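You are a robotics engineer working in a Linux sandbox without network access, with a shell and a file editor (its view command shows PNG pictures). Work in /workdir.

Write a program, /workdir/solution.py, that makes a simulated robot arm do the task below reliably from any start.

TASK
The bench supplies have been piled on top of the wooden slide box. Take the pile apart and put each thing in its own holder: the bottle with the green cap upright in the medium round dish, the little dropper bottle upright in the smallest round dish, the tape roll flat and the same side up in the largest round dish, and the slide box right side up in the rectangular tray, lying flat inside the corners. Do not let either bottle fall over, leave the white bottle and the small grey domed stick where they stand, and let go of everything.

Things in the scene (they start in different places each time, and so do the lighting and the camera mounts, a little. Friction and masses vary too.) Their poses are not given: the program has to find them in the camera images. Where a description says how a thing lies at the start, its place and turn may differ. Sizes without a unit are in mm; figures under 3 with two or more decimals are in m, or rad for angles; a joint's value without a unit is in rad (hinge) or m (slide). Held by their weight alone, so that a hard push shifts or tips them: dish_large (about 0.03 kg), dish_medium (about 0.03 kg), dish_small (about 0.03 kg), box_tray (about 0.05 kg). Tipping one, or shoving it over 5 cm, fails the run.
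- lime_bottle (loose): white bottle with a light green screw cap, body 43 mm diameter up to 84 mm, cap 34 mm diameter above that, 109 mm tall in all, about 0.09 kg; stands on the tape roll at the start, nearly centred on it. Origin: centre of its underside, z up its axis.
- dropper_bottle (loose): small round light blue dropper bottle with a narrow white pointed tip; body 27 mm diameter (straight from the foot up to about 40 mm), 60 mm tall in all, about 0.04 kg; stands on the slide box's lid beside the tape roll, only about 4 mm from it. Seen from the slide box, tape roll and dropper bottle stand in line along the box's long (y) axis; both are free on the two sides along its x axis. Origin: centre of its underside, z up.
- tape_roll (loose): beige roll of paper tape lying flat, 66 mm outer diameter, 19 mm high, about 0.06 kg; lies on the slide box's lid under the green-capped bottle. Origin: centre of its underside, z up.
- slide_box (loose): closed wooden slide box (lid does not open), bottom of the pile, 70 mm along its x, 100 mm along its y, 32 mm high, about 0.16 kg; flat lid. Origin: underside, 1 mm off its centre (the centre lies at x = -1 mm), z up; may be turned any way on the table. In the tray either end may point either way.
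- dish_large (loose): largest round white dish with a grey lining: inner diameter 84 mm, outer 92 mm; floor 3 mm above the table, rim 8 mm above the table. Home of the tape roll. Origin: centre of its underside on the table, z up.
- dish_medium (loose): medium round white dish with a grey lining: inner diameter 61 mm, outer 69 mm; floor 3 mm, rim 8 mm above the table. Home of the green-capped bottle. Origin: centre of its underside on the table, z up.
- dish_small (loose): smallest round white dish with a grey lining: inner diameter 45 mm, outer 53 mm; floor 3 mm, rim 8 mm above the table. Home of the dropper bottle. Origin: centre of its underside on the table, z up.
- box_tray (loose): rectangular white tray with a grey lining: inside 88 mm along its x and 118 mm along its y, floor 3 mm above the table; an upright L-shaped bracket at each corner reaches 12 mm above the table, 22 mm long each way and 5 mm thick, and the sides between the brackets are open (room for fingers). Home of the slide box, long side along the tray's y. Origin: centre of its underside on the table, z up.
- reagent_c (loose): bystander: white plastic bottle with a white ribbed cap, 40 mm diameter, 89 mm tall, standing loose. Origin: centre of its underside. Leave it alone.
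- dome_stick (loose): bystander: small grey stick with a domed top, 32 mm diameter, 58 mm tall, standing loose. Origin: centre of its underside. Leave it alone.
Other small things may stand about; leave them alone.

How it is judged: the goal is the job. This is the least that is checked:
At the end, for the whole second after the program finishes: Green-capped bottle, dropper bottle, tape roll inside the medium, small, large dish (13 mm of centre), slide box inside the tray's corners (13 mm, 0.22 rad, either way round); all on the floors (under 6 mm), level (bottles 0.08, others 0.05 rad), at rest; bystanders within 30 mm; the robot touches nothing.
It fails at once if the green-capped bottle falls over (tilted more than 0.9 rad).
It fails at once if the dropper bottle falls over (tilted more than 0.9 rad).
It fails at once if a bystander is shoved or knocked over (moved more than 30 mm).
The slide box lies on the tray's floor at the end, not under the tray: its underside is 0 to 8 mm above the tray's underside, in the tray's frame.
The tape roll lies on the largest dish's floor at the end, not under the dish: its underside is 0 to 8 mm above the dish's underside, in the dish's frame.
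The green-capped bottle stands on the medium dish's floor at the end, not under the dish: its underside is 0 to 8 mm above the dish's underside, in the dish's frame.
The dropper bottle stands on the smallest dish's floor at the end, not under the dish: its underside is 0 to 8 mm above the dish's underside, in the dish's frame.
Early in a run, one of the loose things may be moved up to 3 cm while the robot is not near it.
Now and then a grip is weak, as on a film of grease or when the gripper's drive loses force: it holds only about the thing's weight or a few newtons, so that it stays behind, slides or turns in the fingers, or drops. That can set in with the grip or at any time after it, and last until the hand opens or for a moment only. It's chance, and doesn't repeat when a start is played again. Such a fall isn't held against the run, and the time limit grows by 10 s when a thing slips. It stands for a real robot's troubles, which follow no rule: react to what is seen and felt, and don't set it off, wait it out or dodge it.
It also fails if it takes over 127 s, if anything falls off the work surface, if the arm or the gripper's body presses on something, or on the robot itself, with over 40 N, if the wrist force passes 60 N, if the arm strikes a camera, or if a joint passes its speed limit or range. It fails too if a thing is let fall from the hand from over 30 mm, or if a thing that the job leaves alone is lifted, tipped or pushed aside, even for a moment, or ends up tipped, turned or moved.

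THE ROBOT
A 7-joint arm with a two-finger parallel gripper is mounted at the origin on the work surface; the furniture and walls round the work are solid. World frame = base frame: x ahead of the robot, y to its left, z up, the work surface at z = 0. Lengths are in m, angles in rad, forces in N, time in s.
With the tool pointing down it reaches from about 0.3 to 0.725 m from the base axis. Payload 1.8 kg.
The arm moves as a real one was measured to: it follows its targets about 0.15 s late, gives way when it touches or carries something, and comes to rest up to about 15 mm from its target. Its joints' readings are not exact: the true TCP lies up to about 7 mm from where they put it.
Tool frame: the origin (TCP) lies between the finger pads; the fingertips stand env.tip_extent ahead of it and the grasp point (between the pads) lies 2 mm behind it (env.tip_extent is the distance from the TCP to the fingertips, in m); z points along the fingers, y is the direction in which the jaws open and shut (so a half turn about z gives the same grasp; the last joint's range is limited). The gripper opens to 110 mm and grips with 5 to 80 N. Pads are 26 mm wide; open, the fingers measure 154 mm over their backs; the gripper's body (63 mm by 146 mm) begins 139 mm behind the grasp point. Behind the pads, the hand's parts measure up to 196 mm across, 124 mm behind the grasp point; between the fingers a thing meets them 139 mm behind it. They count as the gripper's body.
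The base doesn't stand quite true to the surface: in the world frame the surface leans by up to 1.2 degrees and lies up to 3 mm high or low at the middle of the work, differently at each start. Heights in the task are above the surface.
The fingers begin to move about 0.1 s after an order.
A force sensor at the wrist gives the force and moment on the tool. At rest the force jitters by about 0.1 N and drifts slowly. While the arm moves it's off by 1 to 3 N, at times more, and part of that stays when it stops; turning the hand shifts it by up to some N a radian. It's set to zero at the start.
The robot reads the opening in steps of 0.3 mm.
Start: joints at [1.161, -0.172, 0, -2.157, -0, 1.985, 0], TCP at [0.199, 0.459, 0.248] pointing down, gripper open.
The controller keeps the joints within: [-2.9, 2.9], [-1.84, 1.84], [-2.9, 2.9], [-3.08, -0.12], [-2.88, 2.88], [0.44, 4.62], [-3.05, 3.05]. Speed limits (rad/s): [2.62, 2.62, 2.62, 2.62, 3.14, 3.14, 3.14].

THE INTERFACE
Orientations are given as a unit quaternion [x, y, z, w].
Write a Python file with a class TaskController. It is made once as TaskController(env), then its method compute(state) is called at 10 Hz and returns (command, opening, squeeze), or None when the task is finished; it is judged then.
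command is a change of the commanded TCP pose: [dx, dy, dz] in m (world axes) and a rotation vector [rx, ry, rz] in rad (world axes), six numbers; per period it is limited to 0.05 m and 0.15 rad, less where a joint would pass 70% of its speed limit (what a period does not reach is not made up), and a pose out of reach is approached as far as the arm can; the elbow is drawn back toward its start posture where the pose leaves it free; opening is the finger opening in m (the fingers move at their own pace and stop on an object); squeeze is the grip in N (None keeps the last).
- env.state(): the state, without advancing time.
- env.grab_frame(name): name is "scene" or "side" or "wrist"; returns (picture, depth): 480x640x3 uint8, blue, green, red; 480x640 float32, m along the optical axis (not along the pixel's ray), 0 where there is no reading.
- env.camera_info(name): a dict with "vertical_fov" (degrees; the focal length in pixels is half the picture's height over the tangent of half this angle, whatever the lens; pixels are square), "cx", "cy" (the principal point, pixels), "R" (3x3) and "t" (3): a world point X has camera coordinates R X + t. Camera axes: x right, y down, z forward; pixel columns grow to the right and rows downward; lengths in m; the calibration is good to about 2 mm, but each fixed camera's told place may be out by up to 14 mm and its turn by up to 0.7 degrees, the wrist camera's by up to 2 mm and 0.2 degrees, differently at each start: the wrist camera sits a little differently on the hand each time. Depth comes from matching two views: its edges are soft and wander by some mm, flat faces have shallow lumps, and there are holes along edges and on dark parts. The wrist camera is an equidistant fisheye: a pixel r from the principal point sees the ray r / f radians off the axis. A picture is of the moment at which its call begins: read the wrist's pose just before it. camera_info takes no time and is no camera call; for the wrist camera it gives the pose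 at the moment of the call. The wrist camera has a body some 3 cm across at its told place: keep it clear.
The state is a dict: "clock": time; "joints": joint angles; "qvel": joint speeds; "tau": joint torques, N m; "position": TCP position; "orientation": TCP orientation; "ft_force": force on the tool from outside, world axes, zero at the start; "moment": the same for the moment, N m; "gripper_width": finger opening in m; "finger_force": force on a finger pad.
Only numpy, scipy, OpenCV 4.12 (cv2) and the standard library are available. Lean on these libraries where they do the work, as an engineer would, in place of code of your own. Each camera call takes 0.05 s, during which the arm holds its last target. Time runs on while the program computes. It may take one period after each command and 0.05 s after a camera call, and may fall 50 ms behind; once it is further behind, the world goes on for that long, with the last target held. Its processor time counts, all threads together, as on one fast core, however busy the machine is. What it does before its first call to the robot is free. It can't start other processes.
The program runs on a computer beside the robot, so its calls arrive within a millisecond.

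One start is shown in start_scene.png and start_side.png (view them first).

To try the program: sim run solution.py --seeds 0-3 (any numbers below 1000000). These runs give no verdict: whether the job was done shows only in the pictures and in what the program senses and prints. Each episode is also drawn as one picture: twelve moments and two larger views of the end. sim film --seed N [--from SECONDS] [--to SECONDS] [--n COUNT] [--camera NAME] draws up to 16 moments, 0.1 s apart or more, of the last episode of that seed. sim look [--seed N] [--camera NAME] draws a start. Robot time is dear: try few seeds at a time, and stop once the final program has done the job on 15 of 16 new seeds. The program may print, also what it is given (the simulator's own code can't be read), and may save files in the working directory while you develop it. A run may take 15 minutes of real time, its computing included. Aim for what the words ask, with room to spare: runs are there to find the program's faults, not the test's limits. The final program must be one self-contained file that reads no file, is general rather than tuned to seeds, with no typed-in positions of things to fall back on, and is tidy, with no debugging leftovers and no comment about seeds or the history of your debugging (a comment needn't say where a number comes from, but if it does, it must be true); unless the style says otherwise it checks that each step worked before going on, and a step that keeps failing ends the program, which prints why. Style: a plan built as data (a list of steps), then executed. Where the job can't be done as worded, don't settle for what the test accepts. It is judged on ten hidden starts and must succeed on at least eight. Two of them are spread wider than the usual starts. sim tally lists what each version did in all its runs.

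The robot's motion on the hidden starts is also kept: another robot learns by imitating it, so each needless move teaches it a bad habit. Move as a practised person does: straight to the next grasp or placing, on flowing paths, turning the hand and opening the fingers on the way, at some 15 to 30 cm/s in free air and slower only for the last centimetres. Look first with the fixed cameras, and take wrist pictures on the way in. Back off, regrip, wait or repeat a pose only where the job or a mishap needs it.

View /workdir/start_scene.png

View /workdir/start_side.png

```bash
cd /workdir; ls -la; sim --help; sim run --help; sim film --help; sim look --help; python3 -V; nproc
```

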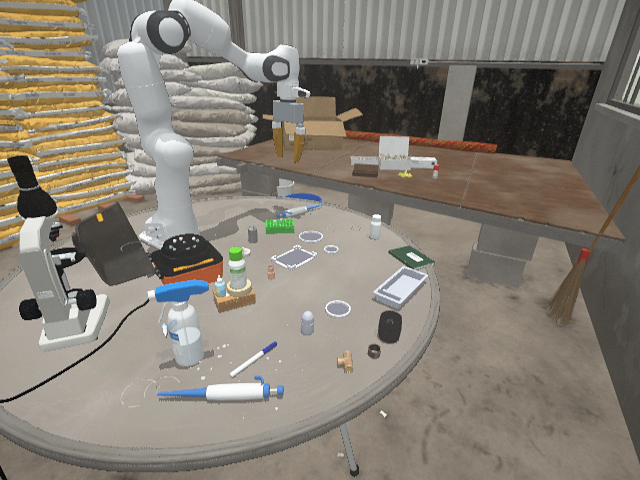

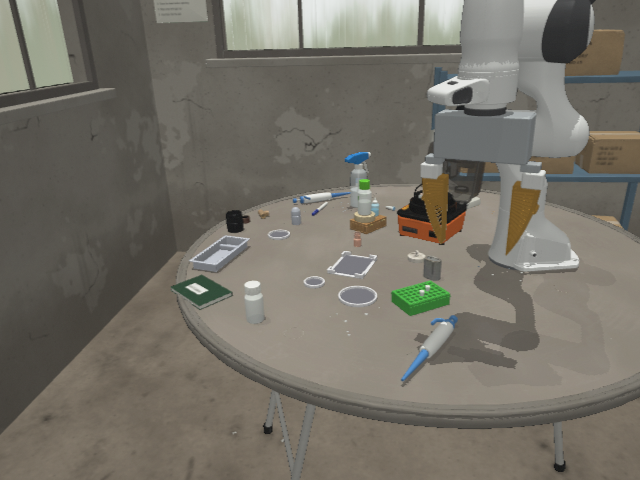

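```text
total 860
drwxr-xr-x  3 agent agent   4096 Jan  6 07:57 .
drwxr-xr-x 23 root  root    4096 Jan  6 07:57 ..
drwxr-xr-x  2 agent agent   4096 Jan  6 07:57 pics
-rw-r--r--  1 agent agent 513369 Jan  1  1970 start_scene.png
-rw-r--r--  1 agent agent 350811 Jan  1  1970 start_side.png
usage: sim [-h] {run,look,film,tally} ...

positional arguments:
  {run,look,film,tally}

options:
  -h, --help            show this help message and exit
usage: sim run [-h] [--seeds SEEDS] [--film] program

positional arguments:
  program

options:
  -h, --help     show this help message and exit
  --seeds SEEDS
  --film
usage: sim film [-h] [--seed SEED] [--from START] [--to STOP] [--n N]
                [--camera CAMERA]

options:
  -h, --help       show this help message and exit
  --seed SEED
  --from START
  --to STOP
  --n N
  --camera CAMERA
usage: sim look [-h] [--seed SEED] [--camera CAMERA]

options:
  -h, --help       show this help message and exit
  --seed SEED
  --camera CAMERA
Python 3.13.15
4
```

```bash
cd /workdir; mkdir -p d; cat > cap.py <<'E'
import numpy as np, pickle, os, time
class TaskController:
    def __init__(s, env):
        s.env=env
        d={'state':env.state(),'tip':env.tip_extent}
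        for n in ('scene','side','wrist'):
            i=env.camera_info(n); p,z=env.grab_frame(n); d[n]=(p,z,i)
        k=len([f for f in os.listdir('d') if f.startswith('cap')])
        pickle.dump(d,open('d/cap_%d_%d.pkl'%(k,os.getpid()),'wb'))
        print(k,d['state'],d['tip'],[d[n][2] for n in ('scene','side','wrist')], [a for a in dir(env) if not a.startswith('_')])
    def compute(s,st): return None
E
time sim run cap.py --seeds 0-1; ls d pics; python3 -c "import cv2,scipy,numpy;print(cv2.__version__,scipy.__version__,numpy.__version__); import matplotlib"
```

```text
seed 0: ran (1.45 s)
  peaks (forces smoothed over 0.04 s; joint_speed as a share of its limit): {'wrist_N': 0.05, 'joint_speed': 0.0}
  printed:
    1 {'clock': 0.0, 'joints': array([ 1.16097983e+00, -1.67832143e-01,  3.89155822e-05, -2.15596842e+00,
           -1.75029737e-07,  1.98535128e+00,  3.83479474e-05]), 'qvel': array([-2.25718276e-03, -1.15080891e-03, -1.82827829e-03, -8.82176444e-05,
            1.26010242e-03,  3.73924454e-03,  2.59548518e-04]), 'tau': array([ -0.17676769, -28.19230237,  -0.30936896,  25.49879017,
             0.71238348,   2.69854664,  -0.04651701]), 'position': array([0.19924835, 0.45870769, 0.24656968]), 'orientation': array([ 8.36193230e-01,  5.48433171e-01, -1.16254279e-03,  7.66522307e-04]), 'ft_force': array([0., 0., 0.]), 'moment': array([-0.00242657, -0.0015696 , -0.00364995]), 'finger_force': 0.0, 'gripper_width': 0.11052} 0.017 [{'vertical_fov': 68.17020860732693, 'cx': 322.4969029161888, 'cy': 243.89105525930594, 'R': array([[ 0.89674821,  0.44201755, -0.02152067],
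           [ 0.16955217, -0.38808644, -0.90589237],
           [-0.4087722 ,  0.80870848, -0.42296085]]), 't': array([-0.47344807,  0.00384219,  1.32674231])}, {'vertical_fov': 51.695419317509156, 'cx': 320.1802887950803, 'cy': 235.6298806419802, 'R': array([[-0.98877636, -0.14913614, -0.00892897],
           [-0.04989148,  0.38593382, -0.92117638],
           [ 0.14082668, -0.91039195, -0.38904286]]), 't': array([0.51835527, 0.05800629, 1.32432822])}, {'vertical_fov': 65.70646984690485, 'cx': 318.3403251202228, 'cy': 236.91124851413977, 'R': array([[ 0.91727967, -0.39824069, -0.00153979],
           [-0.38811466, -0.89480919,  0.22064342],
           [-0.089247  , -0.20179411, -0.97535332]]), 't': array([0.00581197, 0.45968409, 0.56515025])}] ['MotionError', 'camera_info', 'grab_frame', 'state', 'tip_extent']
seed 1: ran (1.45 s)
  peaks (forces smoothed over 0.04 s; joint_speed as a share of its limit): {'wrist_N': 0.06, 'joint_speed': 0.0}
  printed:
    0 {'clock': 0.0, 'joints': array([ 1.16103540e+00, -1.67773292e-01,  4.84715327e-06, -2.15598720e+00,
            6.62775381e-06,  1.98543698e+00, -1.03529416e-05]), 'qvel': array([-1.99436697e-03,  3.56532938e-05,  2.80897332e-03,  2.48090366e-03,
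            1.53551492e-03,  2.07639494e-03,  1.03445537e-03]), 'tau': array([ -0.46308904, -27.62836716,  -0.6260578 ,  25.67508173,
             0.74511047,   2.77178402,  -0.04748823]), 'position': array([0.19924236, 0.45872728, 0.24653885]), 'orientation': array([ 8.36174606e-01,  5.48461576e-01, -1.16244800e-03,  7.59313956e-04]), 'ft_force': array([0., 0., 0.]), 'moment': array([ 0.0036018 , -0.00824076,  0.00243811]), 'finger_force': 0.0, 'gripper_width': 0.11052} 0.017 [{'vertical_fov': 68.17020860732693, 'cx': 322.4969029161888, 'cy': 243.89105525930594, 'R': array([[ 0.89978559,  0.43615359, -0.01248754],
           [ 0.1829505 , -0.40310016, -0.89668243],
           [-0.39612499,  0.80453733, -0.44249823]]), 't': array([-0.52425932, -0.02502164,  1.30907175])}, {'vertical_fov': 51.695419317509156, 'cx': 320.1802887950803, 'cy': 235.6298806419802, 'R': array([[-0.99145189, -0.12987351,  0.01249107],
           [-0.06253988,  0.38903039, -0.91909962],
           [ 0.11450728, -0.91202425, -0.39382719]]), 't': array([0.51101961, 0.06310359, 1.34849845])}, {'vertical_fov': 65.70646984690485, 'cx': 318.3403251202228, 'cy': 236.91124851413977, 'R': array([[ 0.91729183, -0.39821266, -0.00153991],
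           [-0.38808638, -0.894819  ,  0.2206534 ],
           [-0.08924492, -0.20180594, -0.97535107]]), 't': array([0.00581381, 0.45968987, 0.56514156])}] ['MotionError', 'camera_info', 'grab_frame', 'state', 'tip_extent']
2 run
d:
cap_0_878.pkl
cap_1_877.pkl

pics:
4.12.0 1.16.1 2.3.5

real	0m6.812s
user	0m0.018s
sys	0m0.009s
Traceback (most recent call last):
  File "<string>", line 1, in <module>
    import cv2,scipy,numpy;print(cv2.__version__,scipy.__version__,numpy.__version__); import matplotlib
                                                                                       ^^^^^^^^^^^^^^^^^
ModuleNotFoundError: No module named 'matplotlib'
```

```bash
cd /workdir; sed -i 's/^        print(k.*/        print(os.getpid())/' cap.py; rm d/*; for s in 0 1 2 3 4 5 6 7 8 9 10 11; do sim run cap.py --seeds $s >/dev/null; mv d/cap_* d/s$s.pkl; done; ls d pics
cat > v.py <<'E'
import pickle,numpy as np,cv2,sys
def cloud(z,i,fish=False):
    f=240/np.tan(np.radians(i['vertical_fov'])/2)
    u,v=np.meshgrid(np.arange(640)-i['cx'],np.arange(480)-i['cy'])
    u/=f;v/=f
    if fish:
        r=np.hypot(u,v);k=np.tan(r)/np.maximum(r,1e-9);u*=k;v*=k
    P=np.dstack([u*z,v*z,z])
    return (P-i['t'])@i['R']
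def ortho(p,i,z0=0,res=0.001):
    f=240/np.tan(np.radians(i['vertical_fov'])/2)
    x,y=np.meshgrid(np.arange(0.1,0.9,res),np.arange(0.6,-0.6,-res))
    C=np.dstack([x,y,x*0+z0])@i['R'].T+i['t']
    return cv2.remap(p,(C[...,0]/C[...,2]*f+i['cx']).astype('f4'),(C[...,1]/C[...,2]*f+i['cy']).astype('f4'),cv2.INTER_CUBIC)
if __name__=='__main__':
    D=[pickle.load(open(f'd/s{s}.pkl','rb')) for s in range(12)]
    for n in ('scene','side'):
        for k in range(2):
            cv2.imwrite(f'm_{n}{k}.png',np.vstack([np.hstack([D[k*6+r*3+c][n][0] for c in range(3)]) for r in range(2)]))
    d=D[0]; rows=[]
    for n in ('scene','side','wrist'):
        p,z,i=d[n];P=cloud(z,i,n=='wrist')
        h=cv2.applyColorMap(np.clip((P[...,2]+0.02)/0.14*255,0,255).astype('u1'),cv2.COLORMAP_TURBO);h[z==0]=0
        rows.append(np.vstack([p,h]))
    cv2.imwrite('a.png',np.hstack(rows))
E
python3 v.py
```

View /workdir/a.png

View /workdir/m_scene0.png

View /workdir/m_side0.png

```text
d:
s0.pkl
s1.pkl
s10.pkl
s11.pkl
s2.pkl
s3.pkl
s4.pkl
s5.pkl
s6.pkl
s7.pkl
s8.pkl
s9.pkl

pics:
```

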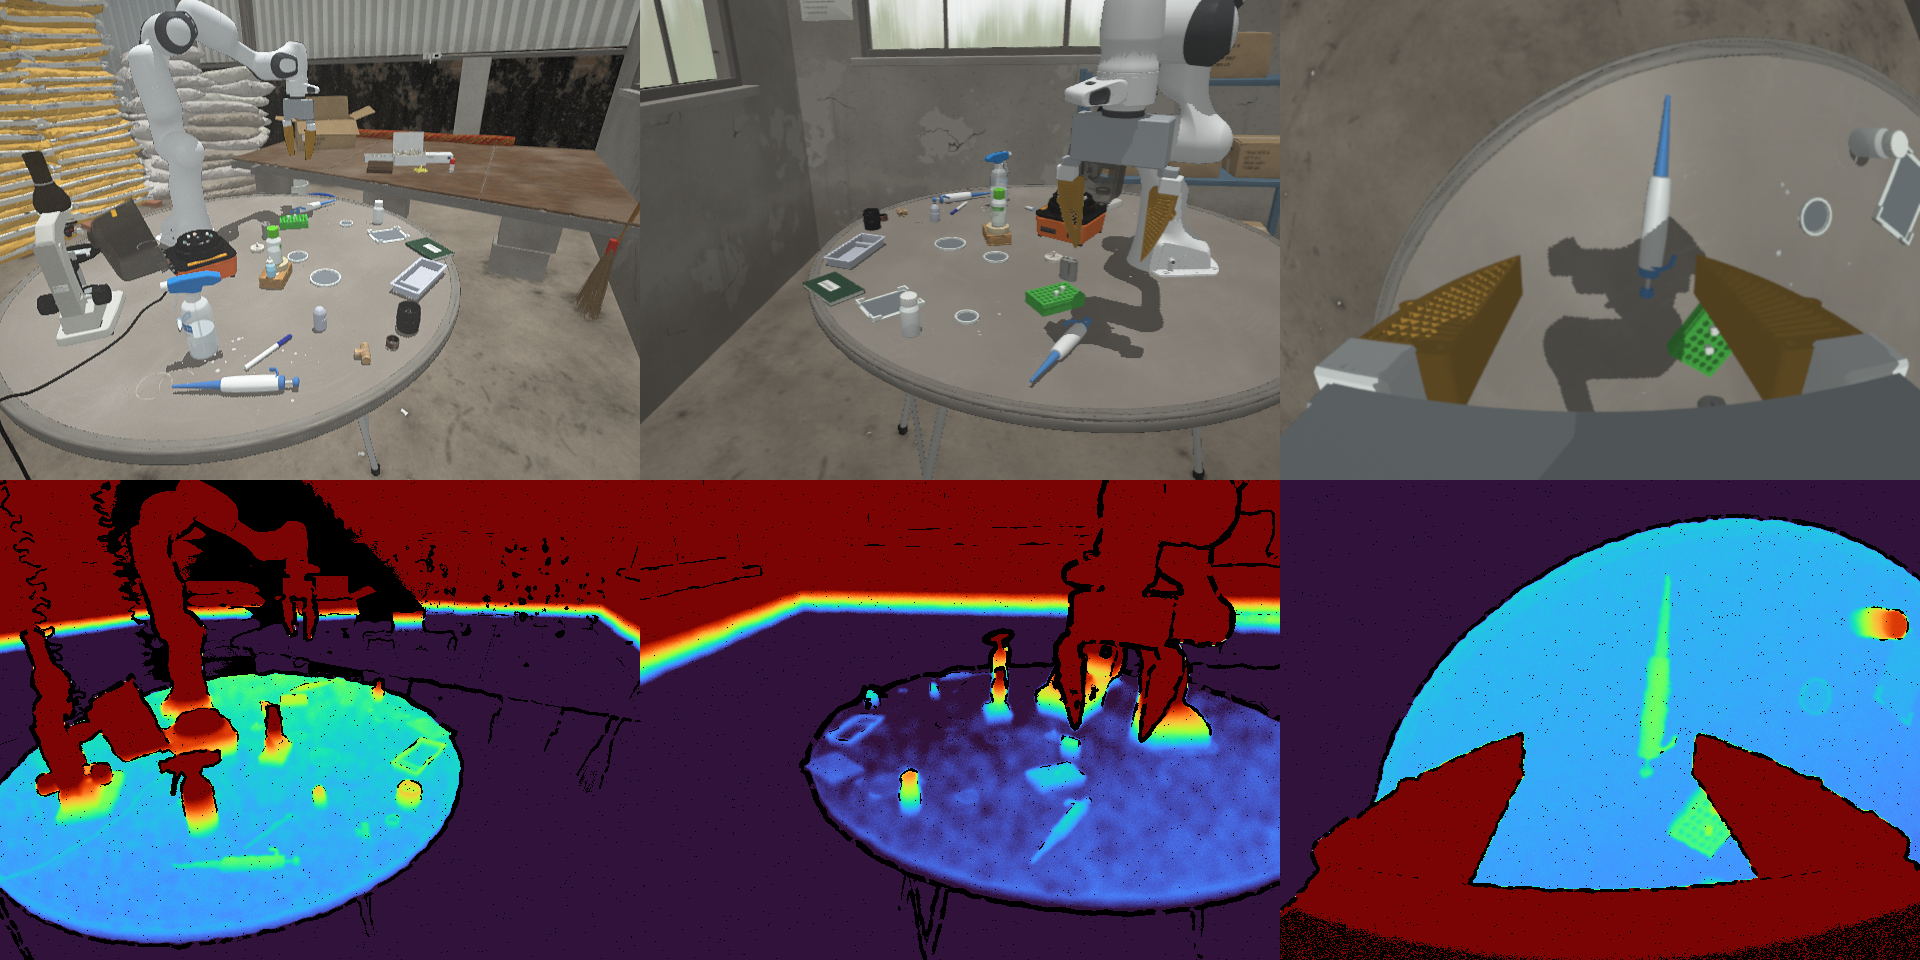

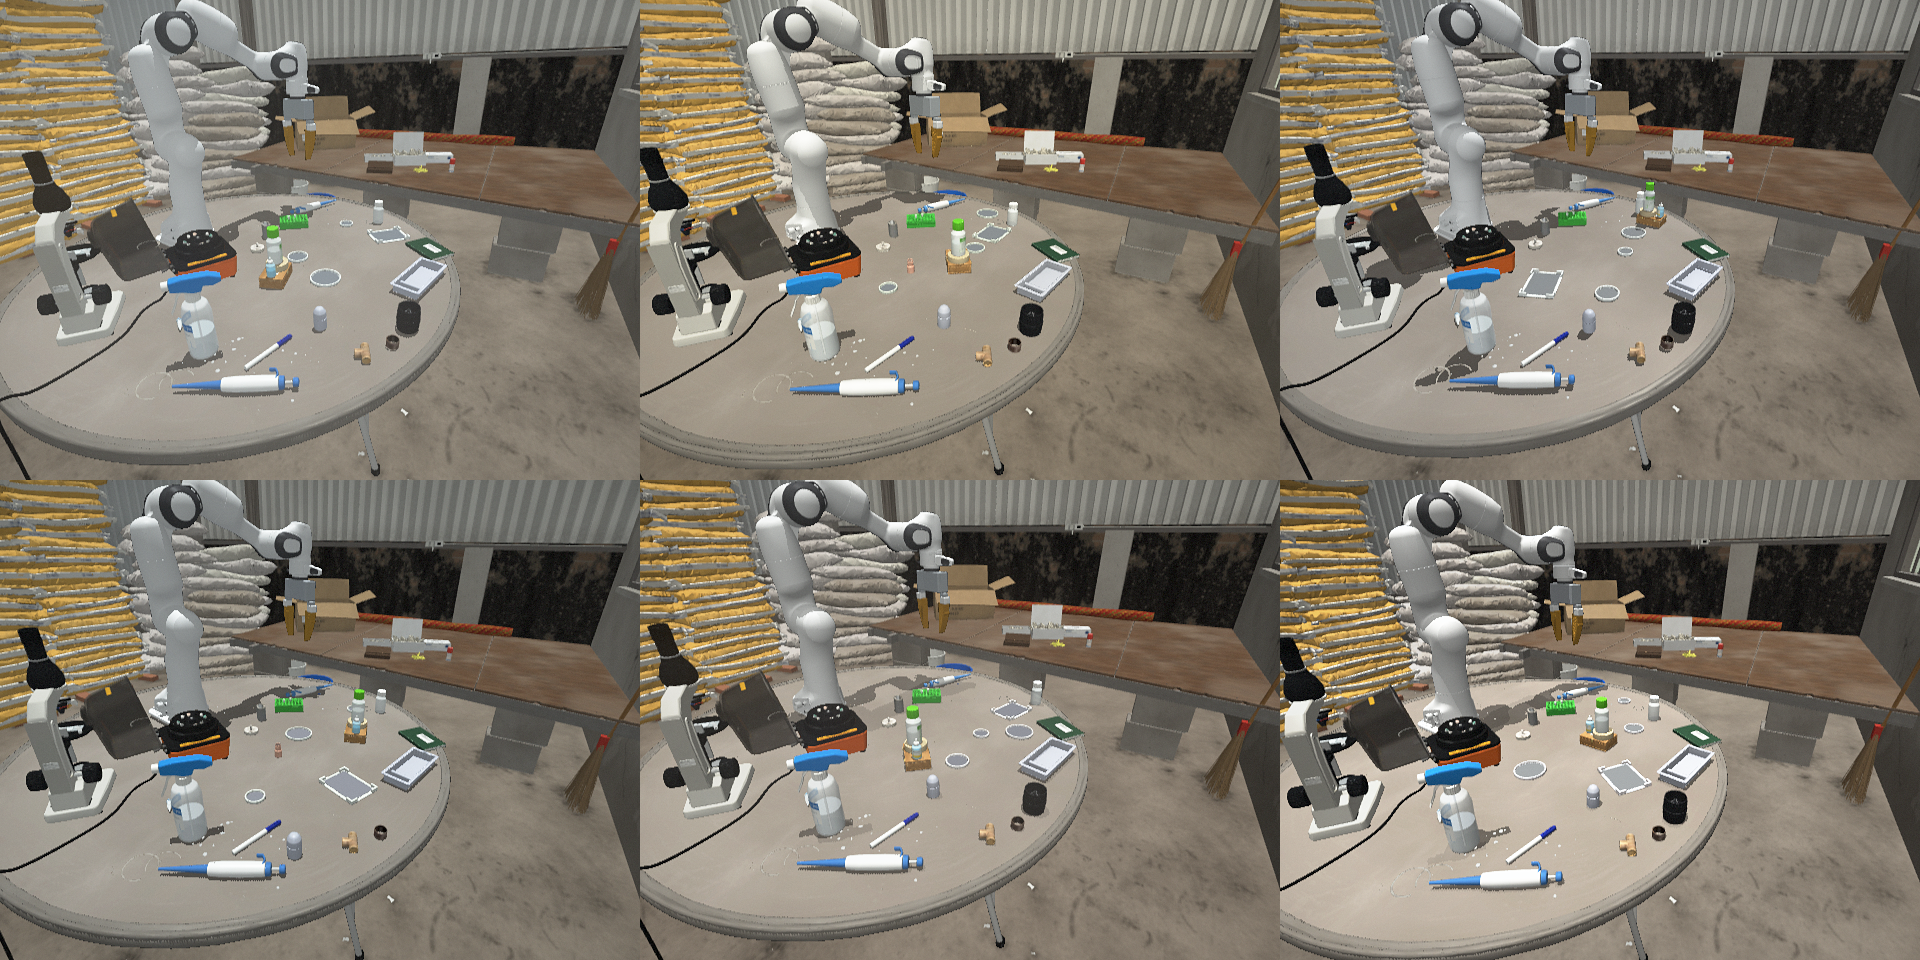

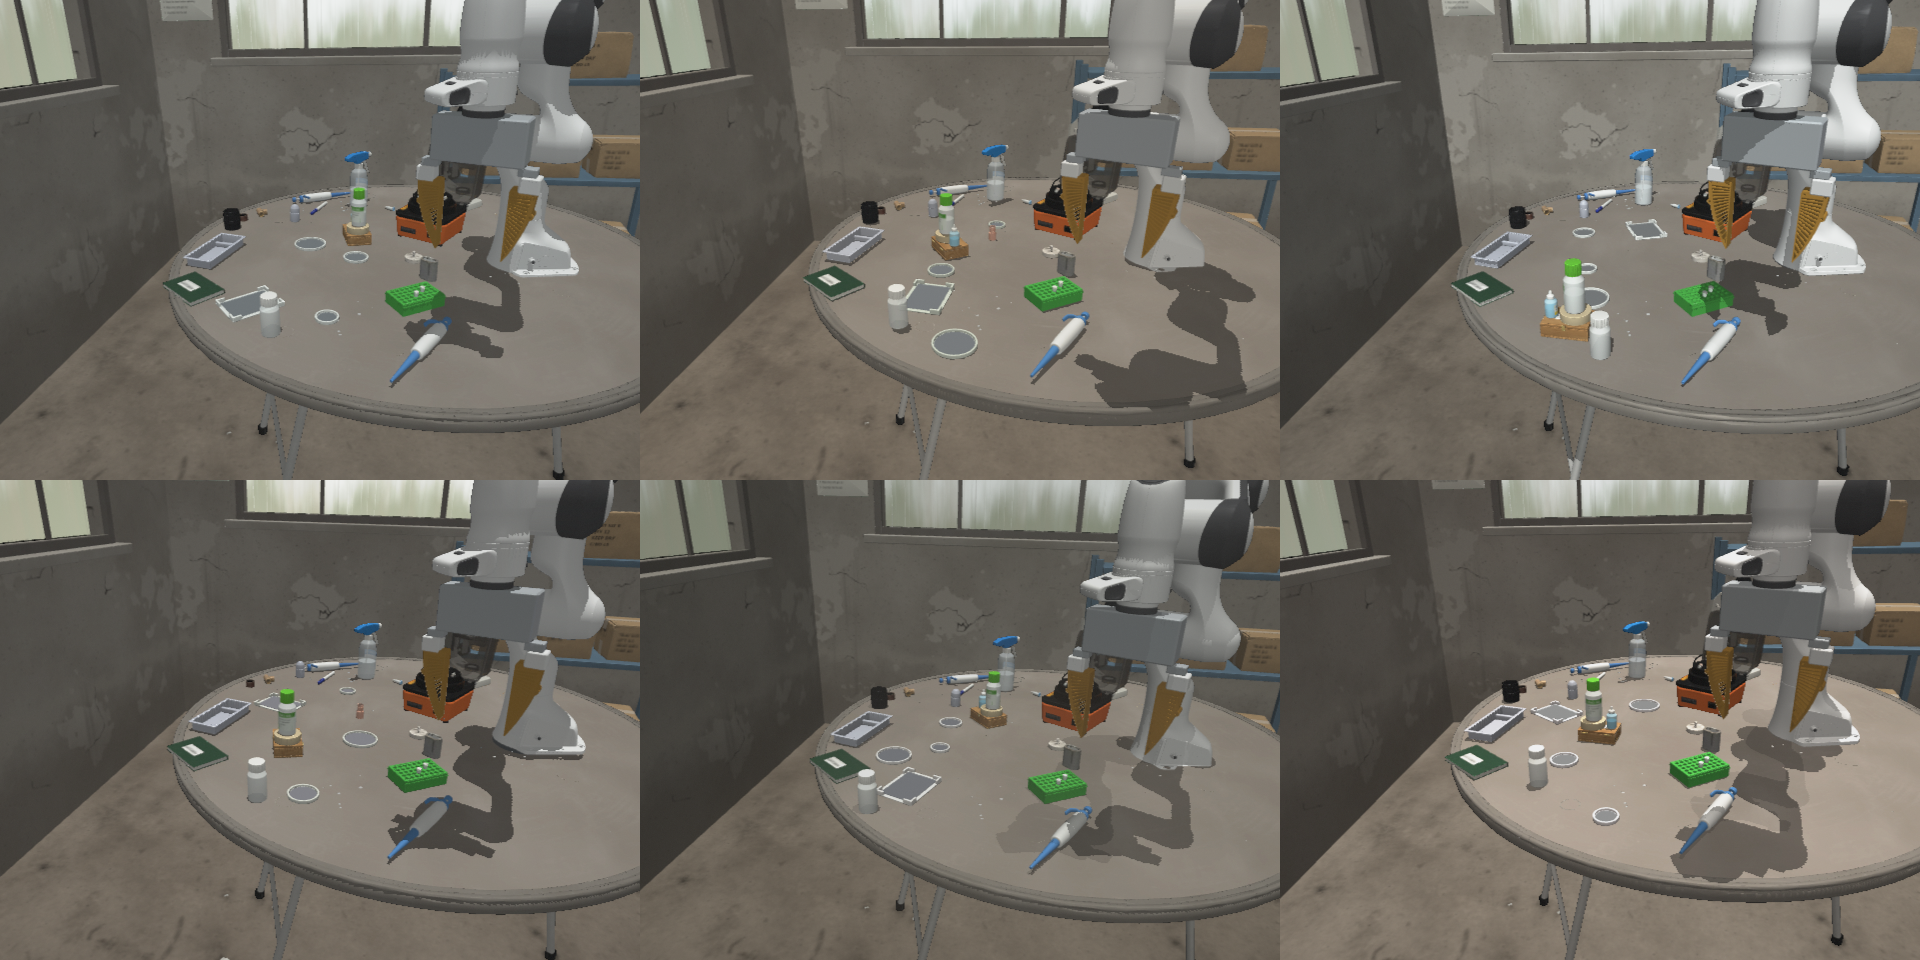

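```bash
cd /workdir; cat > v2.py <<'E'
from v import *
def plane(P,z):
    m=(z>0)&(P[...,0]>0.25)&(P[...,0]<0.75)&(abs(P[...,1])<0.45)&(abs(P[...,2])<0.06)
    Q=P[m];A=np.c_[Q[:,:2],np.ones(len(Q))];c=np.array([0,0,np.median(Q[:,2])])
    for t in (0.02,0.01,0.006,0.004,0.004):
        k=abs(A@c-Q[:,2])<t;c=np.linalg.lstsq(A[k],Q[k,2],rcond=None)[0]
    return c
def orth(p,i,c,res=0.0015):
    f=240/np.tan(np.radians(i['vertical_fov'])/2)
    x,y=np.meshgrid(np.arange(0.2,0.85,res),np.arange(0.55,-0.5,-res))
    C=np.dstack([x,y,x*c[0]+y*c[1]+c[2]])@i['R'].T+i['t']
    return cv2.remap(p,(C[...,0]/C[...,2]*f+i['cx']).astype('f4'),(C[...,1]/C[...,2]*f+i['cy']).astype('f4'),cv2.INTER_CUBIC)
for k in range(3):
  rows=[]
  for n in ('scene','side'):
    r=[]
    for s in range(4*k,4*k+4):
        p,z,i=pickle.load(open(f'd/s{s}.pkl','rb'))[n];c=plane(cloud(z,i),z);print(s,n,c.round(4),-i['R'].T@i['t'])
        r.append(orth(p,i,c))
    rows.append(np.hstack(r))
  cv2.imwrite(f'o{k}.png',np.vstack(rows))
E
python3 v2.py
```

View /workdir/o0.png

View /workdir/o2.png

```text
0 scene [-0.011   0.0208  0.0277] [ 0.96624763 -0.8621843   0.55445174]
1 scene [-0.0153  0.0075  0.0082] [ 0.99485473 -0.83462572  0.55027876]
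2 scene [0.0026 0.026  0.0005] [ 0.95686111 -0.85753537  0.55107468]
3 scene [ 0.0235  0.0014 -0.0229] [ 0.95971197 -0.83959334  0.56887582]
0 side [-0.012   0.0169 -0.011 ] [0.32893071 1.26057666 0.57328284]
1 side [-0.0162 -0.0025  0.0055] [0.35618495 1.27168198 0.58269065]
2 side [ 0.0157  0.0209 -0.0221] [0.35177638 1.26279647 0.59334707]
3 side [ 0.0221 -0.0036  0.0001] [0.31674478 1.26872097 0.57648803]
4 scene [-0.0192 -0.0024  0.0212] [ 0.98352526 -0.82586651  0.58672097]
5 scene [-0.0042  0.0148 -0.0002] [ 0.97697372 -0.83272004  0.54379837]
6 scene [-0.0102  0.0072  0.0119] [ 0.99398807 -0.82337242  0.57906951]
7 scene [0.0023 0.0215 0.0045] [ 0.94482635 -0.85161165  0.54473075]
4 side [-0.0161  0.0008  0.0001] [0.34204803 1.27161864 0.58296778]
5 side [-0.0003  0.0231 -0.0053] [0.35331434 1.25007664 0.59136086]
6 side [-0.0059  0.0028  0.0094] [0.33676152 1.26726866 0.59699433]
7 side [ 0.0078  0.0168 -0.0027] [0.32327171 1.24312974 0.57510853]
8 scene [-0.0004 -0.0079 -0.0098] [ 0.95979927 -0.83074687  0.57516589]
9 scene [-0.0112  0.0024  0.0118] [ 0.96520408 -0.81544372  0.55855742]
10 scene [-0.0125  0.0154  0.0142] [ 0.96030778 -0.83174697  0.5478225 ]
11 scene [ 0.0006 -0.0092 -0.0043] [ 0.94739968 -0.8262712   0.58340055]
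8 side [-0.0081 -0.0094  0.016 ] [0.35904419 1.27152126 0.57862088]
9 side [-0.018   0.0015 -0.0157] [0.35351551 1.2536983  0.55445382]
10 side [-0.0189  0.012   0.002 ] [0.35042946 1.28970131 0.57557012]
11 side [ 0.0053 -0.0039  0.0024] [0.33245025 1.26712983 0.55878118]
```

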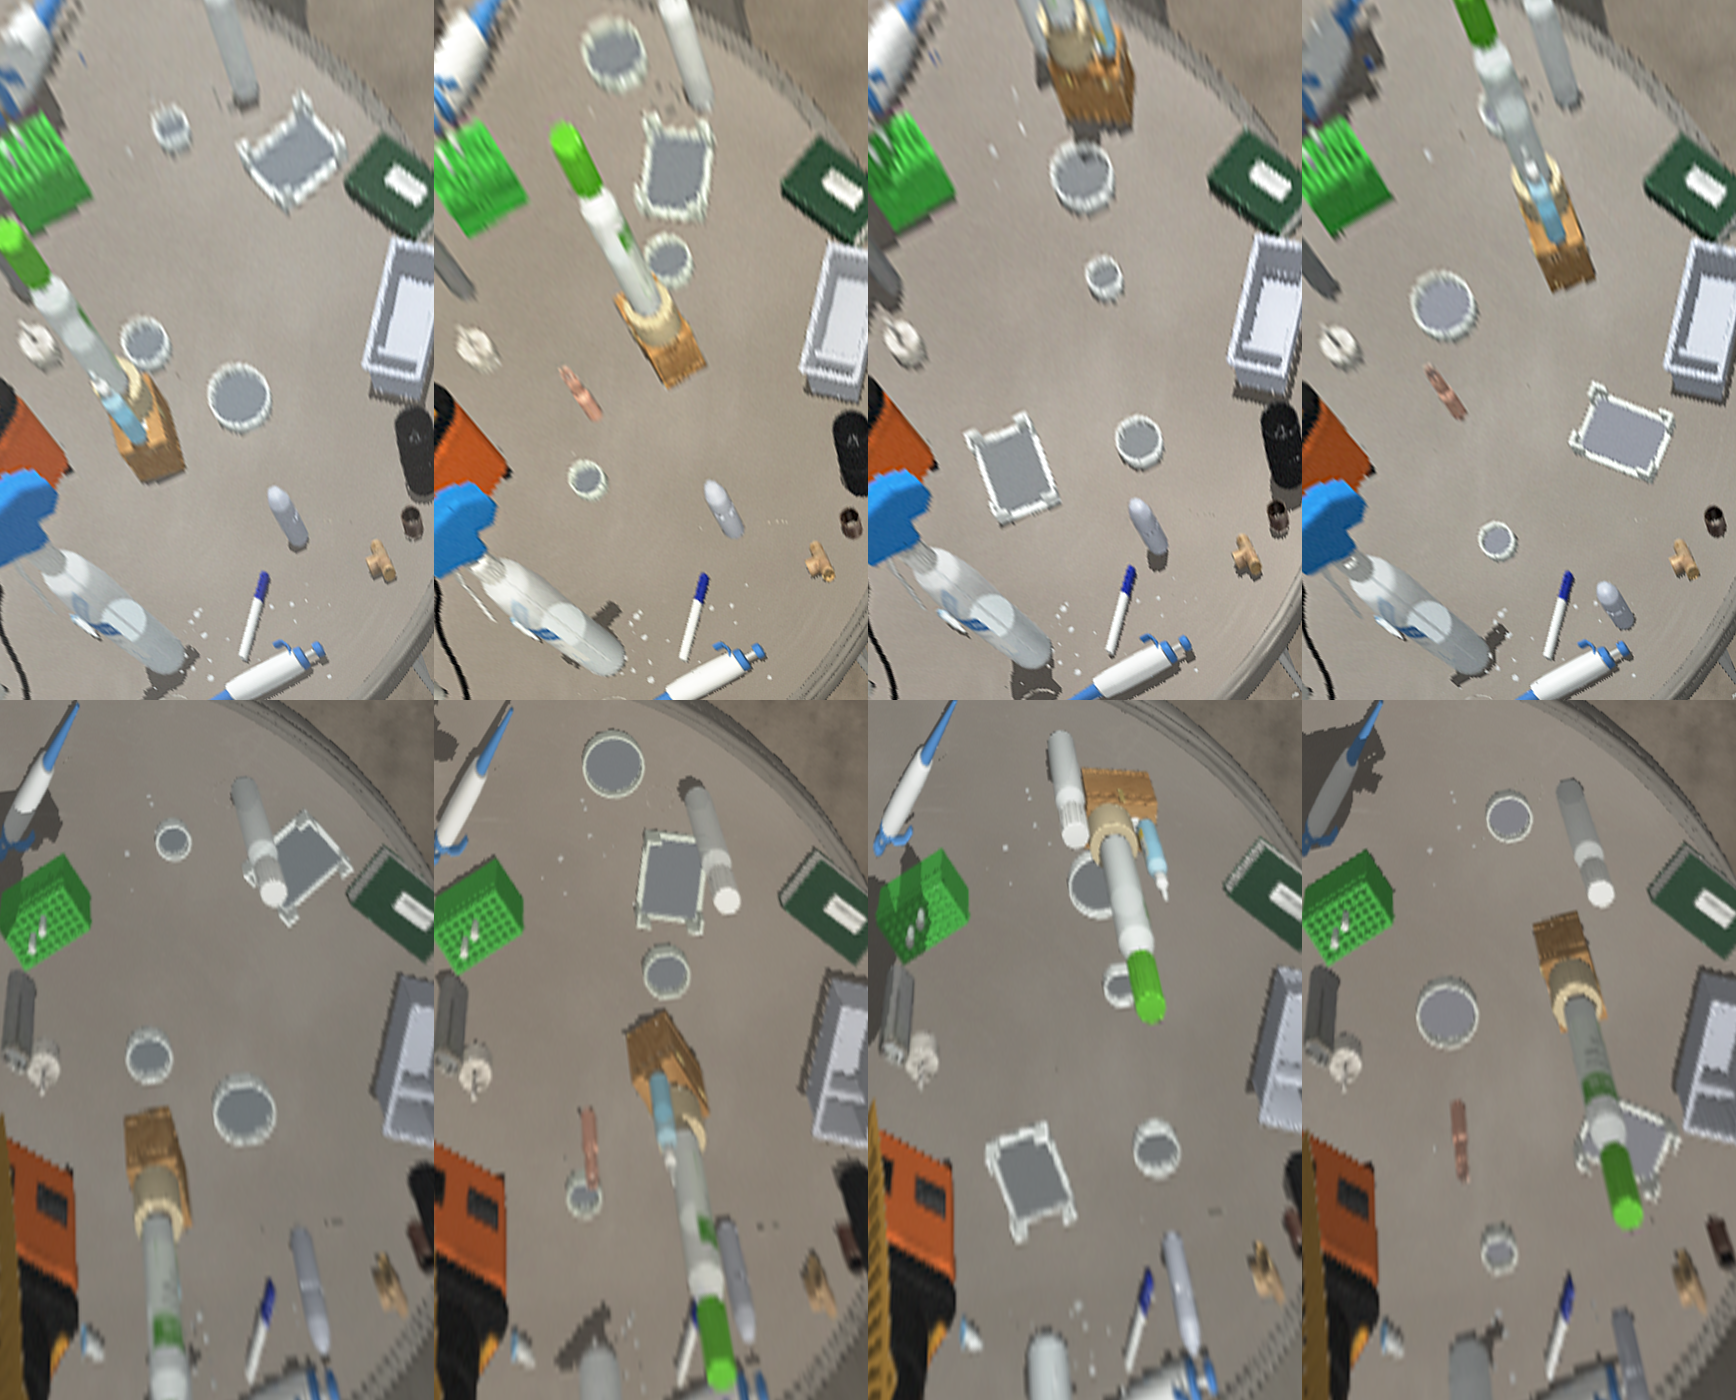

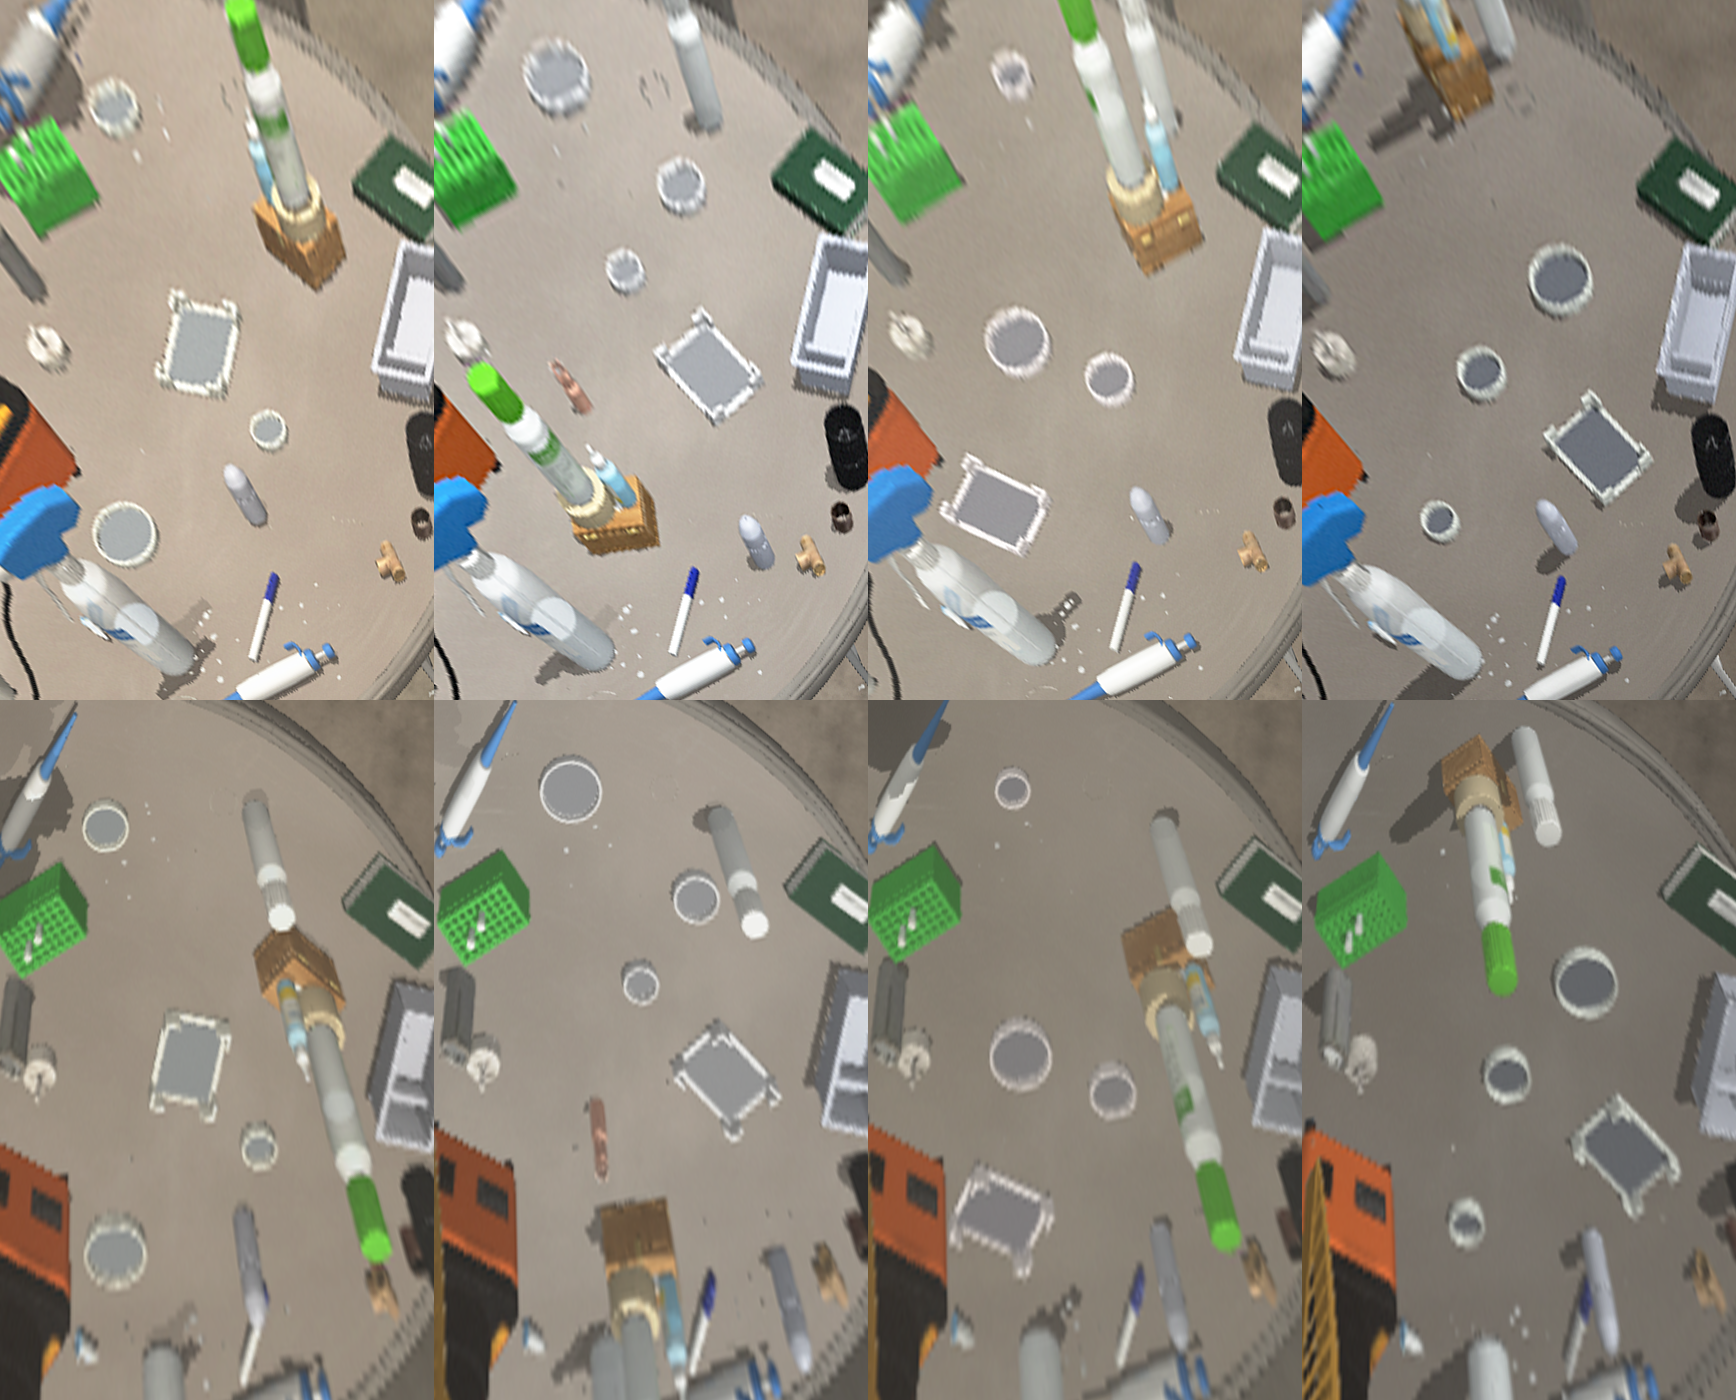

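```bash
cd /workdir; cat > v3.py <<'E'
from v import *
exec(open('v2.py').read().split('for k in range(3)')[0])
rows=[]
for n in ('scene','side'):
    r=[]
    for s in (0,1,8,9,10,11):
        p,z,i=pickle.load(open(f'd/s{s}.pkl','rb'))[n];c=plane(cloud(z,i),z)
        o=orth(p,i,c,0.002).astype('f4')+1
        ch=np.log(o[...,0]/o[...,2]);ch-=np.median(ch)
        r.append(cv2.applyColorMap(np.clip(ch*500+100,0,255).astype('u1'),cv2.COLORMAP_TURBO))
    rows.append(np.hstack(r))
cv2.imwrite('a.png',np.vstack(rows))
E
python3 v3.py
cat > ex.py <<'E'
import numpy as np, pickle, time
from scipy.spatial.transform import Rotation as Ro
class TaskController:
    def __init__(s, env):
        s.env=env; s.log=[]; s.fr=[]; s.g=s.run(); s.st=env.state(); s.cmd=s.st['position'].copy(); s.op=0.11
    def grab(s,tag):
        i=s.env.camera_info('wrist'); st=s.env.state(); p,z=s.env.grab_frame('wrist'); s.fr.append((tag,p,z,i,st))
    def go(s,p,dyaw=0,v=0.2,pics=False,hold=10):
        a=s.cmd.copy(); n=int(np.linalg.norm(p-a)/v*10*1.5)+3
        u0=0
        for k in range(1,n+1):
            u=(1-np.cos(np.pi*k/n))/2
            if pics and k%4==0: s.grab('mv')
            d=a+(p-a)*u-s.cmd; s.cmd+=d
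            yield np.r_[d,0,0,dyaw*(u-u0)],s.op,20
            u0=u
        for k in range(hold): yield np.zeros(6),s.op,20
        s.grab('rest')
    def run(s):
        A=np.array
        yield from s.go(A([.42,-.08,.27]),-1.16,pics=True)
        yield from s.go(A([.42,-.08,.21]))
        yield from s.go(A([.56,-.045,.21]))
        yield from s.go(A([.56,-.045,.10]))
        for k in range(8):
            s.cmd[0]+=.001; yield A([.001,0,0,0,0,0]),s.op,20
            for j in range(2): yield np.zeros(6),s.op,20
        for o in (0.07,0.03,0):
            s.op=o
            for j in range(10): yield np.zeros(6),s.op,20
            s.grab('op')
        s.op=.08
        yield from s.go(A([.62,.28,.17]),1.0,pics=True)
        yield from s.go(A([.46,.30,.14]),pics=True)
        yield from s.go(A([.46,.15,.14]),pics=False)
        yield from s.go(A([.46,.15,.05]),pics=False)
        for k in range(60):
            s.cmd[2]-=.002; yield A([0,0,-.002,0,0,0]),s.op,20
            if s.st['ft_force'][2]>12: break
        for j in range(5): yield np.zeros(6),s.op,20
        s.grab('touch')
    def compute(s,st):
        s.st=st; s.log.append((s.cmd.copy(),st))
        r=next(s.g,None)
        if r is None: pickle.dump((s.log,s.fr),open('d/ex.pkl','wb'))
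        return r
E
sim run ex.py --seeds 0
python3 - <<'E'
import pickle,numpy as np,cv2
from scipy.spatial.transform import Rotation as Ro
np.set_printoptions(precision=1,suppress=True,linewidth=200)
L,F=pickle.load(open('d/ex.pkl','rb'))
for c,s in L: 
    R=Ro.from_quat(s['orientation']).as_matrix()
    print('%.2f'%s['clock'],c*1e3,(s['position']-c)*1e3,s['ft_force'],R[:2,2]*1e3,'%.3f %.1f %.1f'%(np.arctan2(R[1,0],R[0,0]),s['gripper_width']*1e3,s['finger_force']))
print([f[0] for f in F])
E
```

View /workdir/a.png

```text
seed 0: stopped at 31.95 s: the program stopped with an error, or used up its computing time (31.95 s)
  peaks (forces smoothed over 0.04 s; joint_speed as a share of its limit): {'wrist_N': 15.33, 'joint_speed': 0.23}
  printed:
    Traceback (most recent call last):
      File "/workdir/ex.py", line 45, in compute
        if r is None: pickle.dump((s.log,s.fr),open('d/ex.pkl','wb'))
                      ~~~~~~~~~~~^^^^^^^^^^^^^^^^^^^^^^^^^^^^^^^^^^^^
    OSError: [Errno 27] File too large
seed 0 drawn, picture: /workdir/pics/film_15_0.png
1 run
Traceback (most recent call last):
  File "<stdin>", line 4, in <module>
_pickle.UnpicklingError: pickle data was truncated
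```

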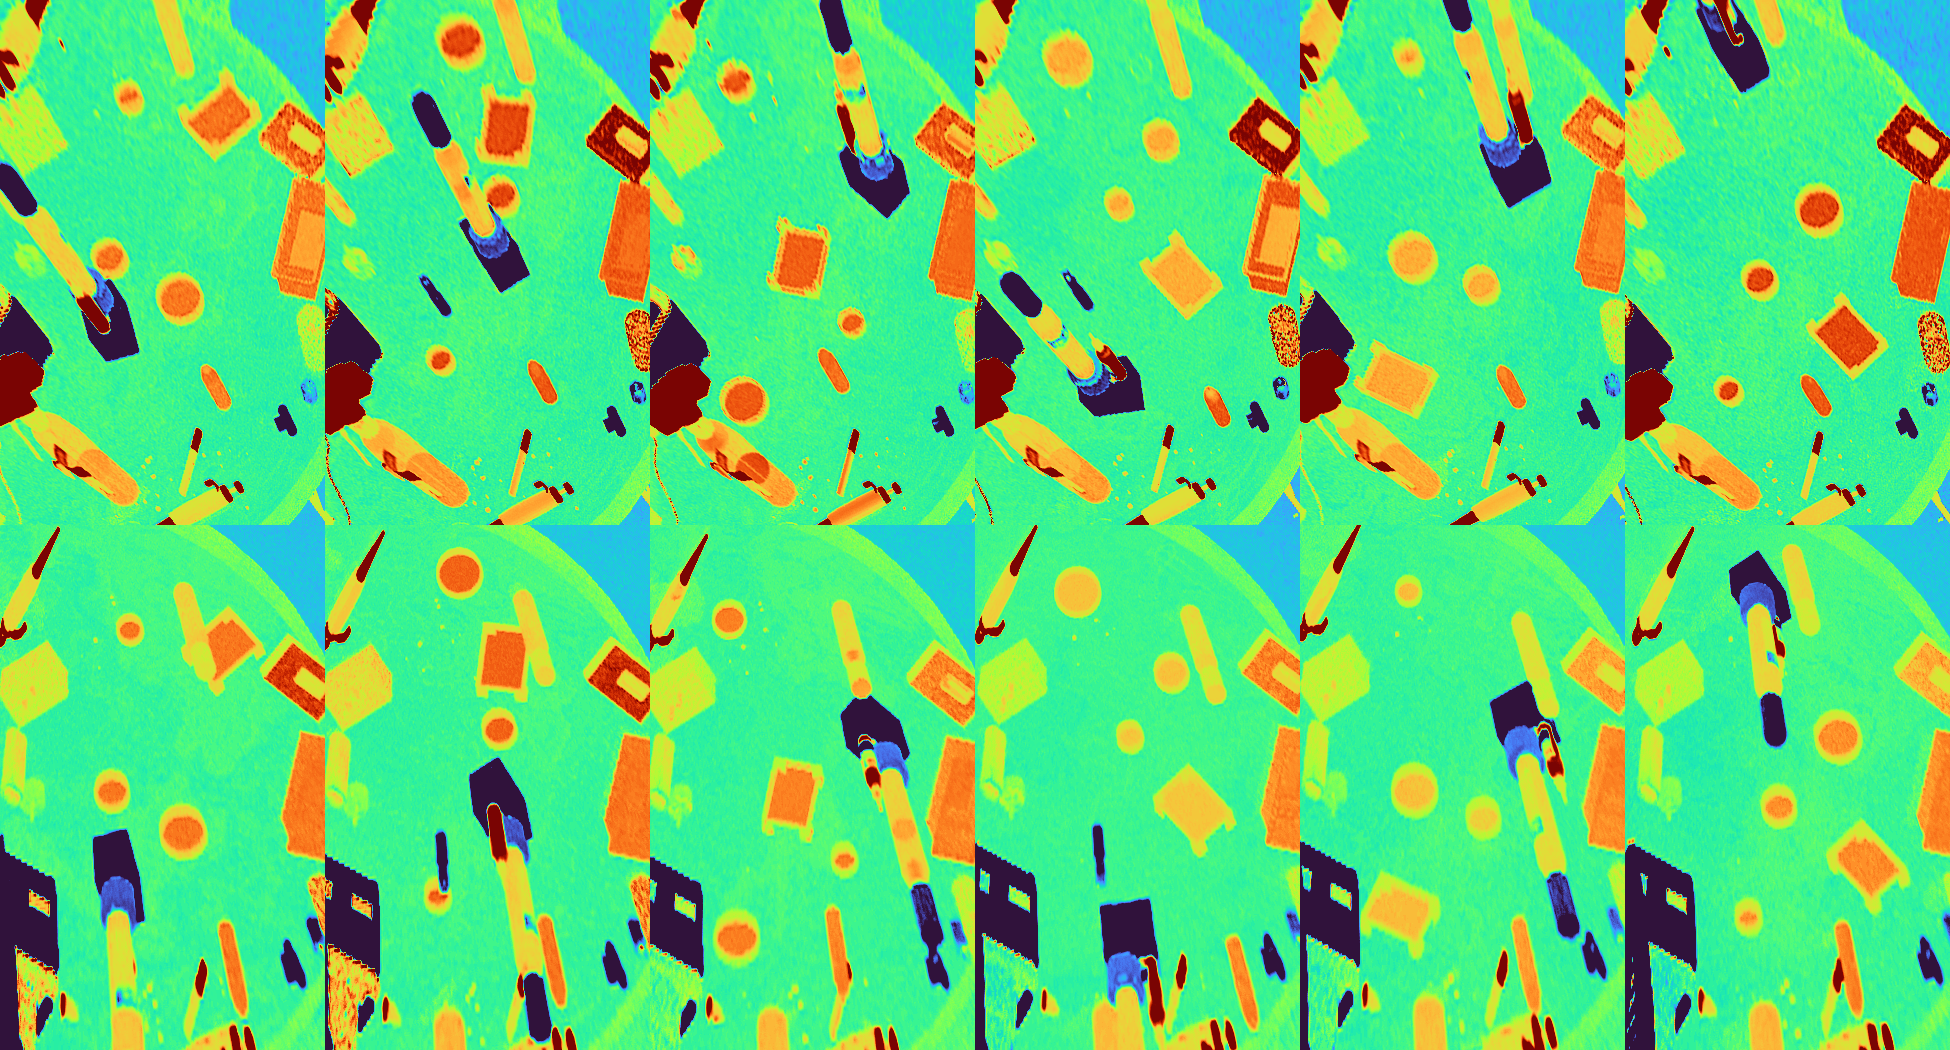

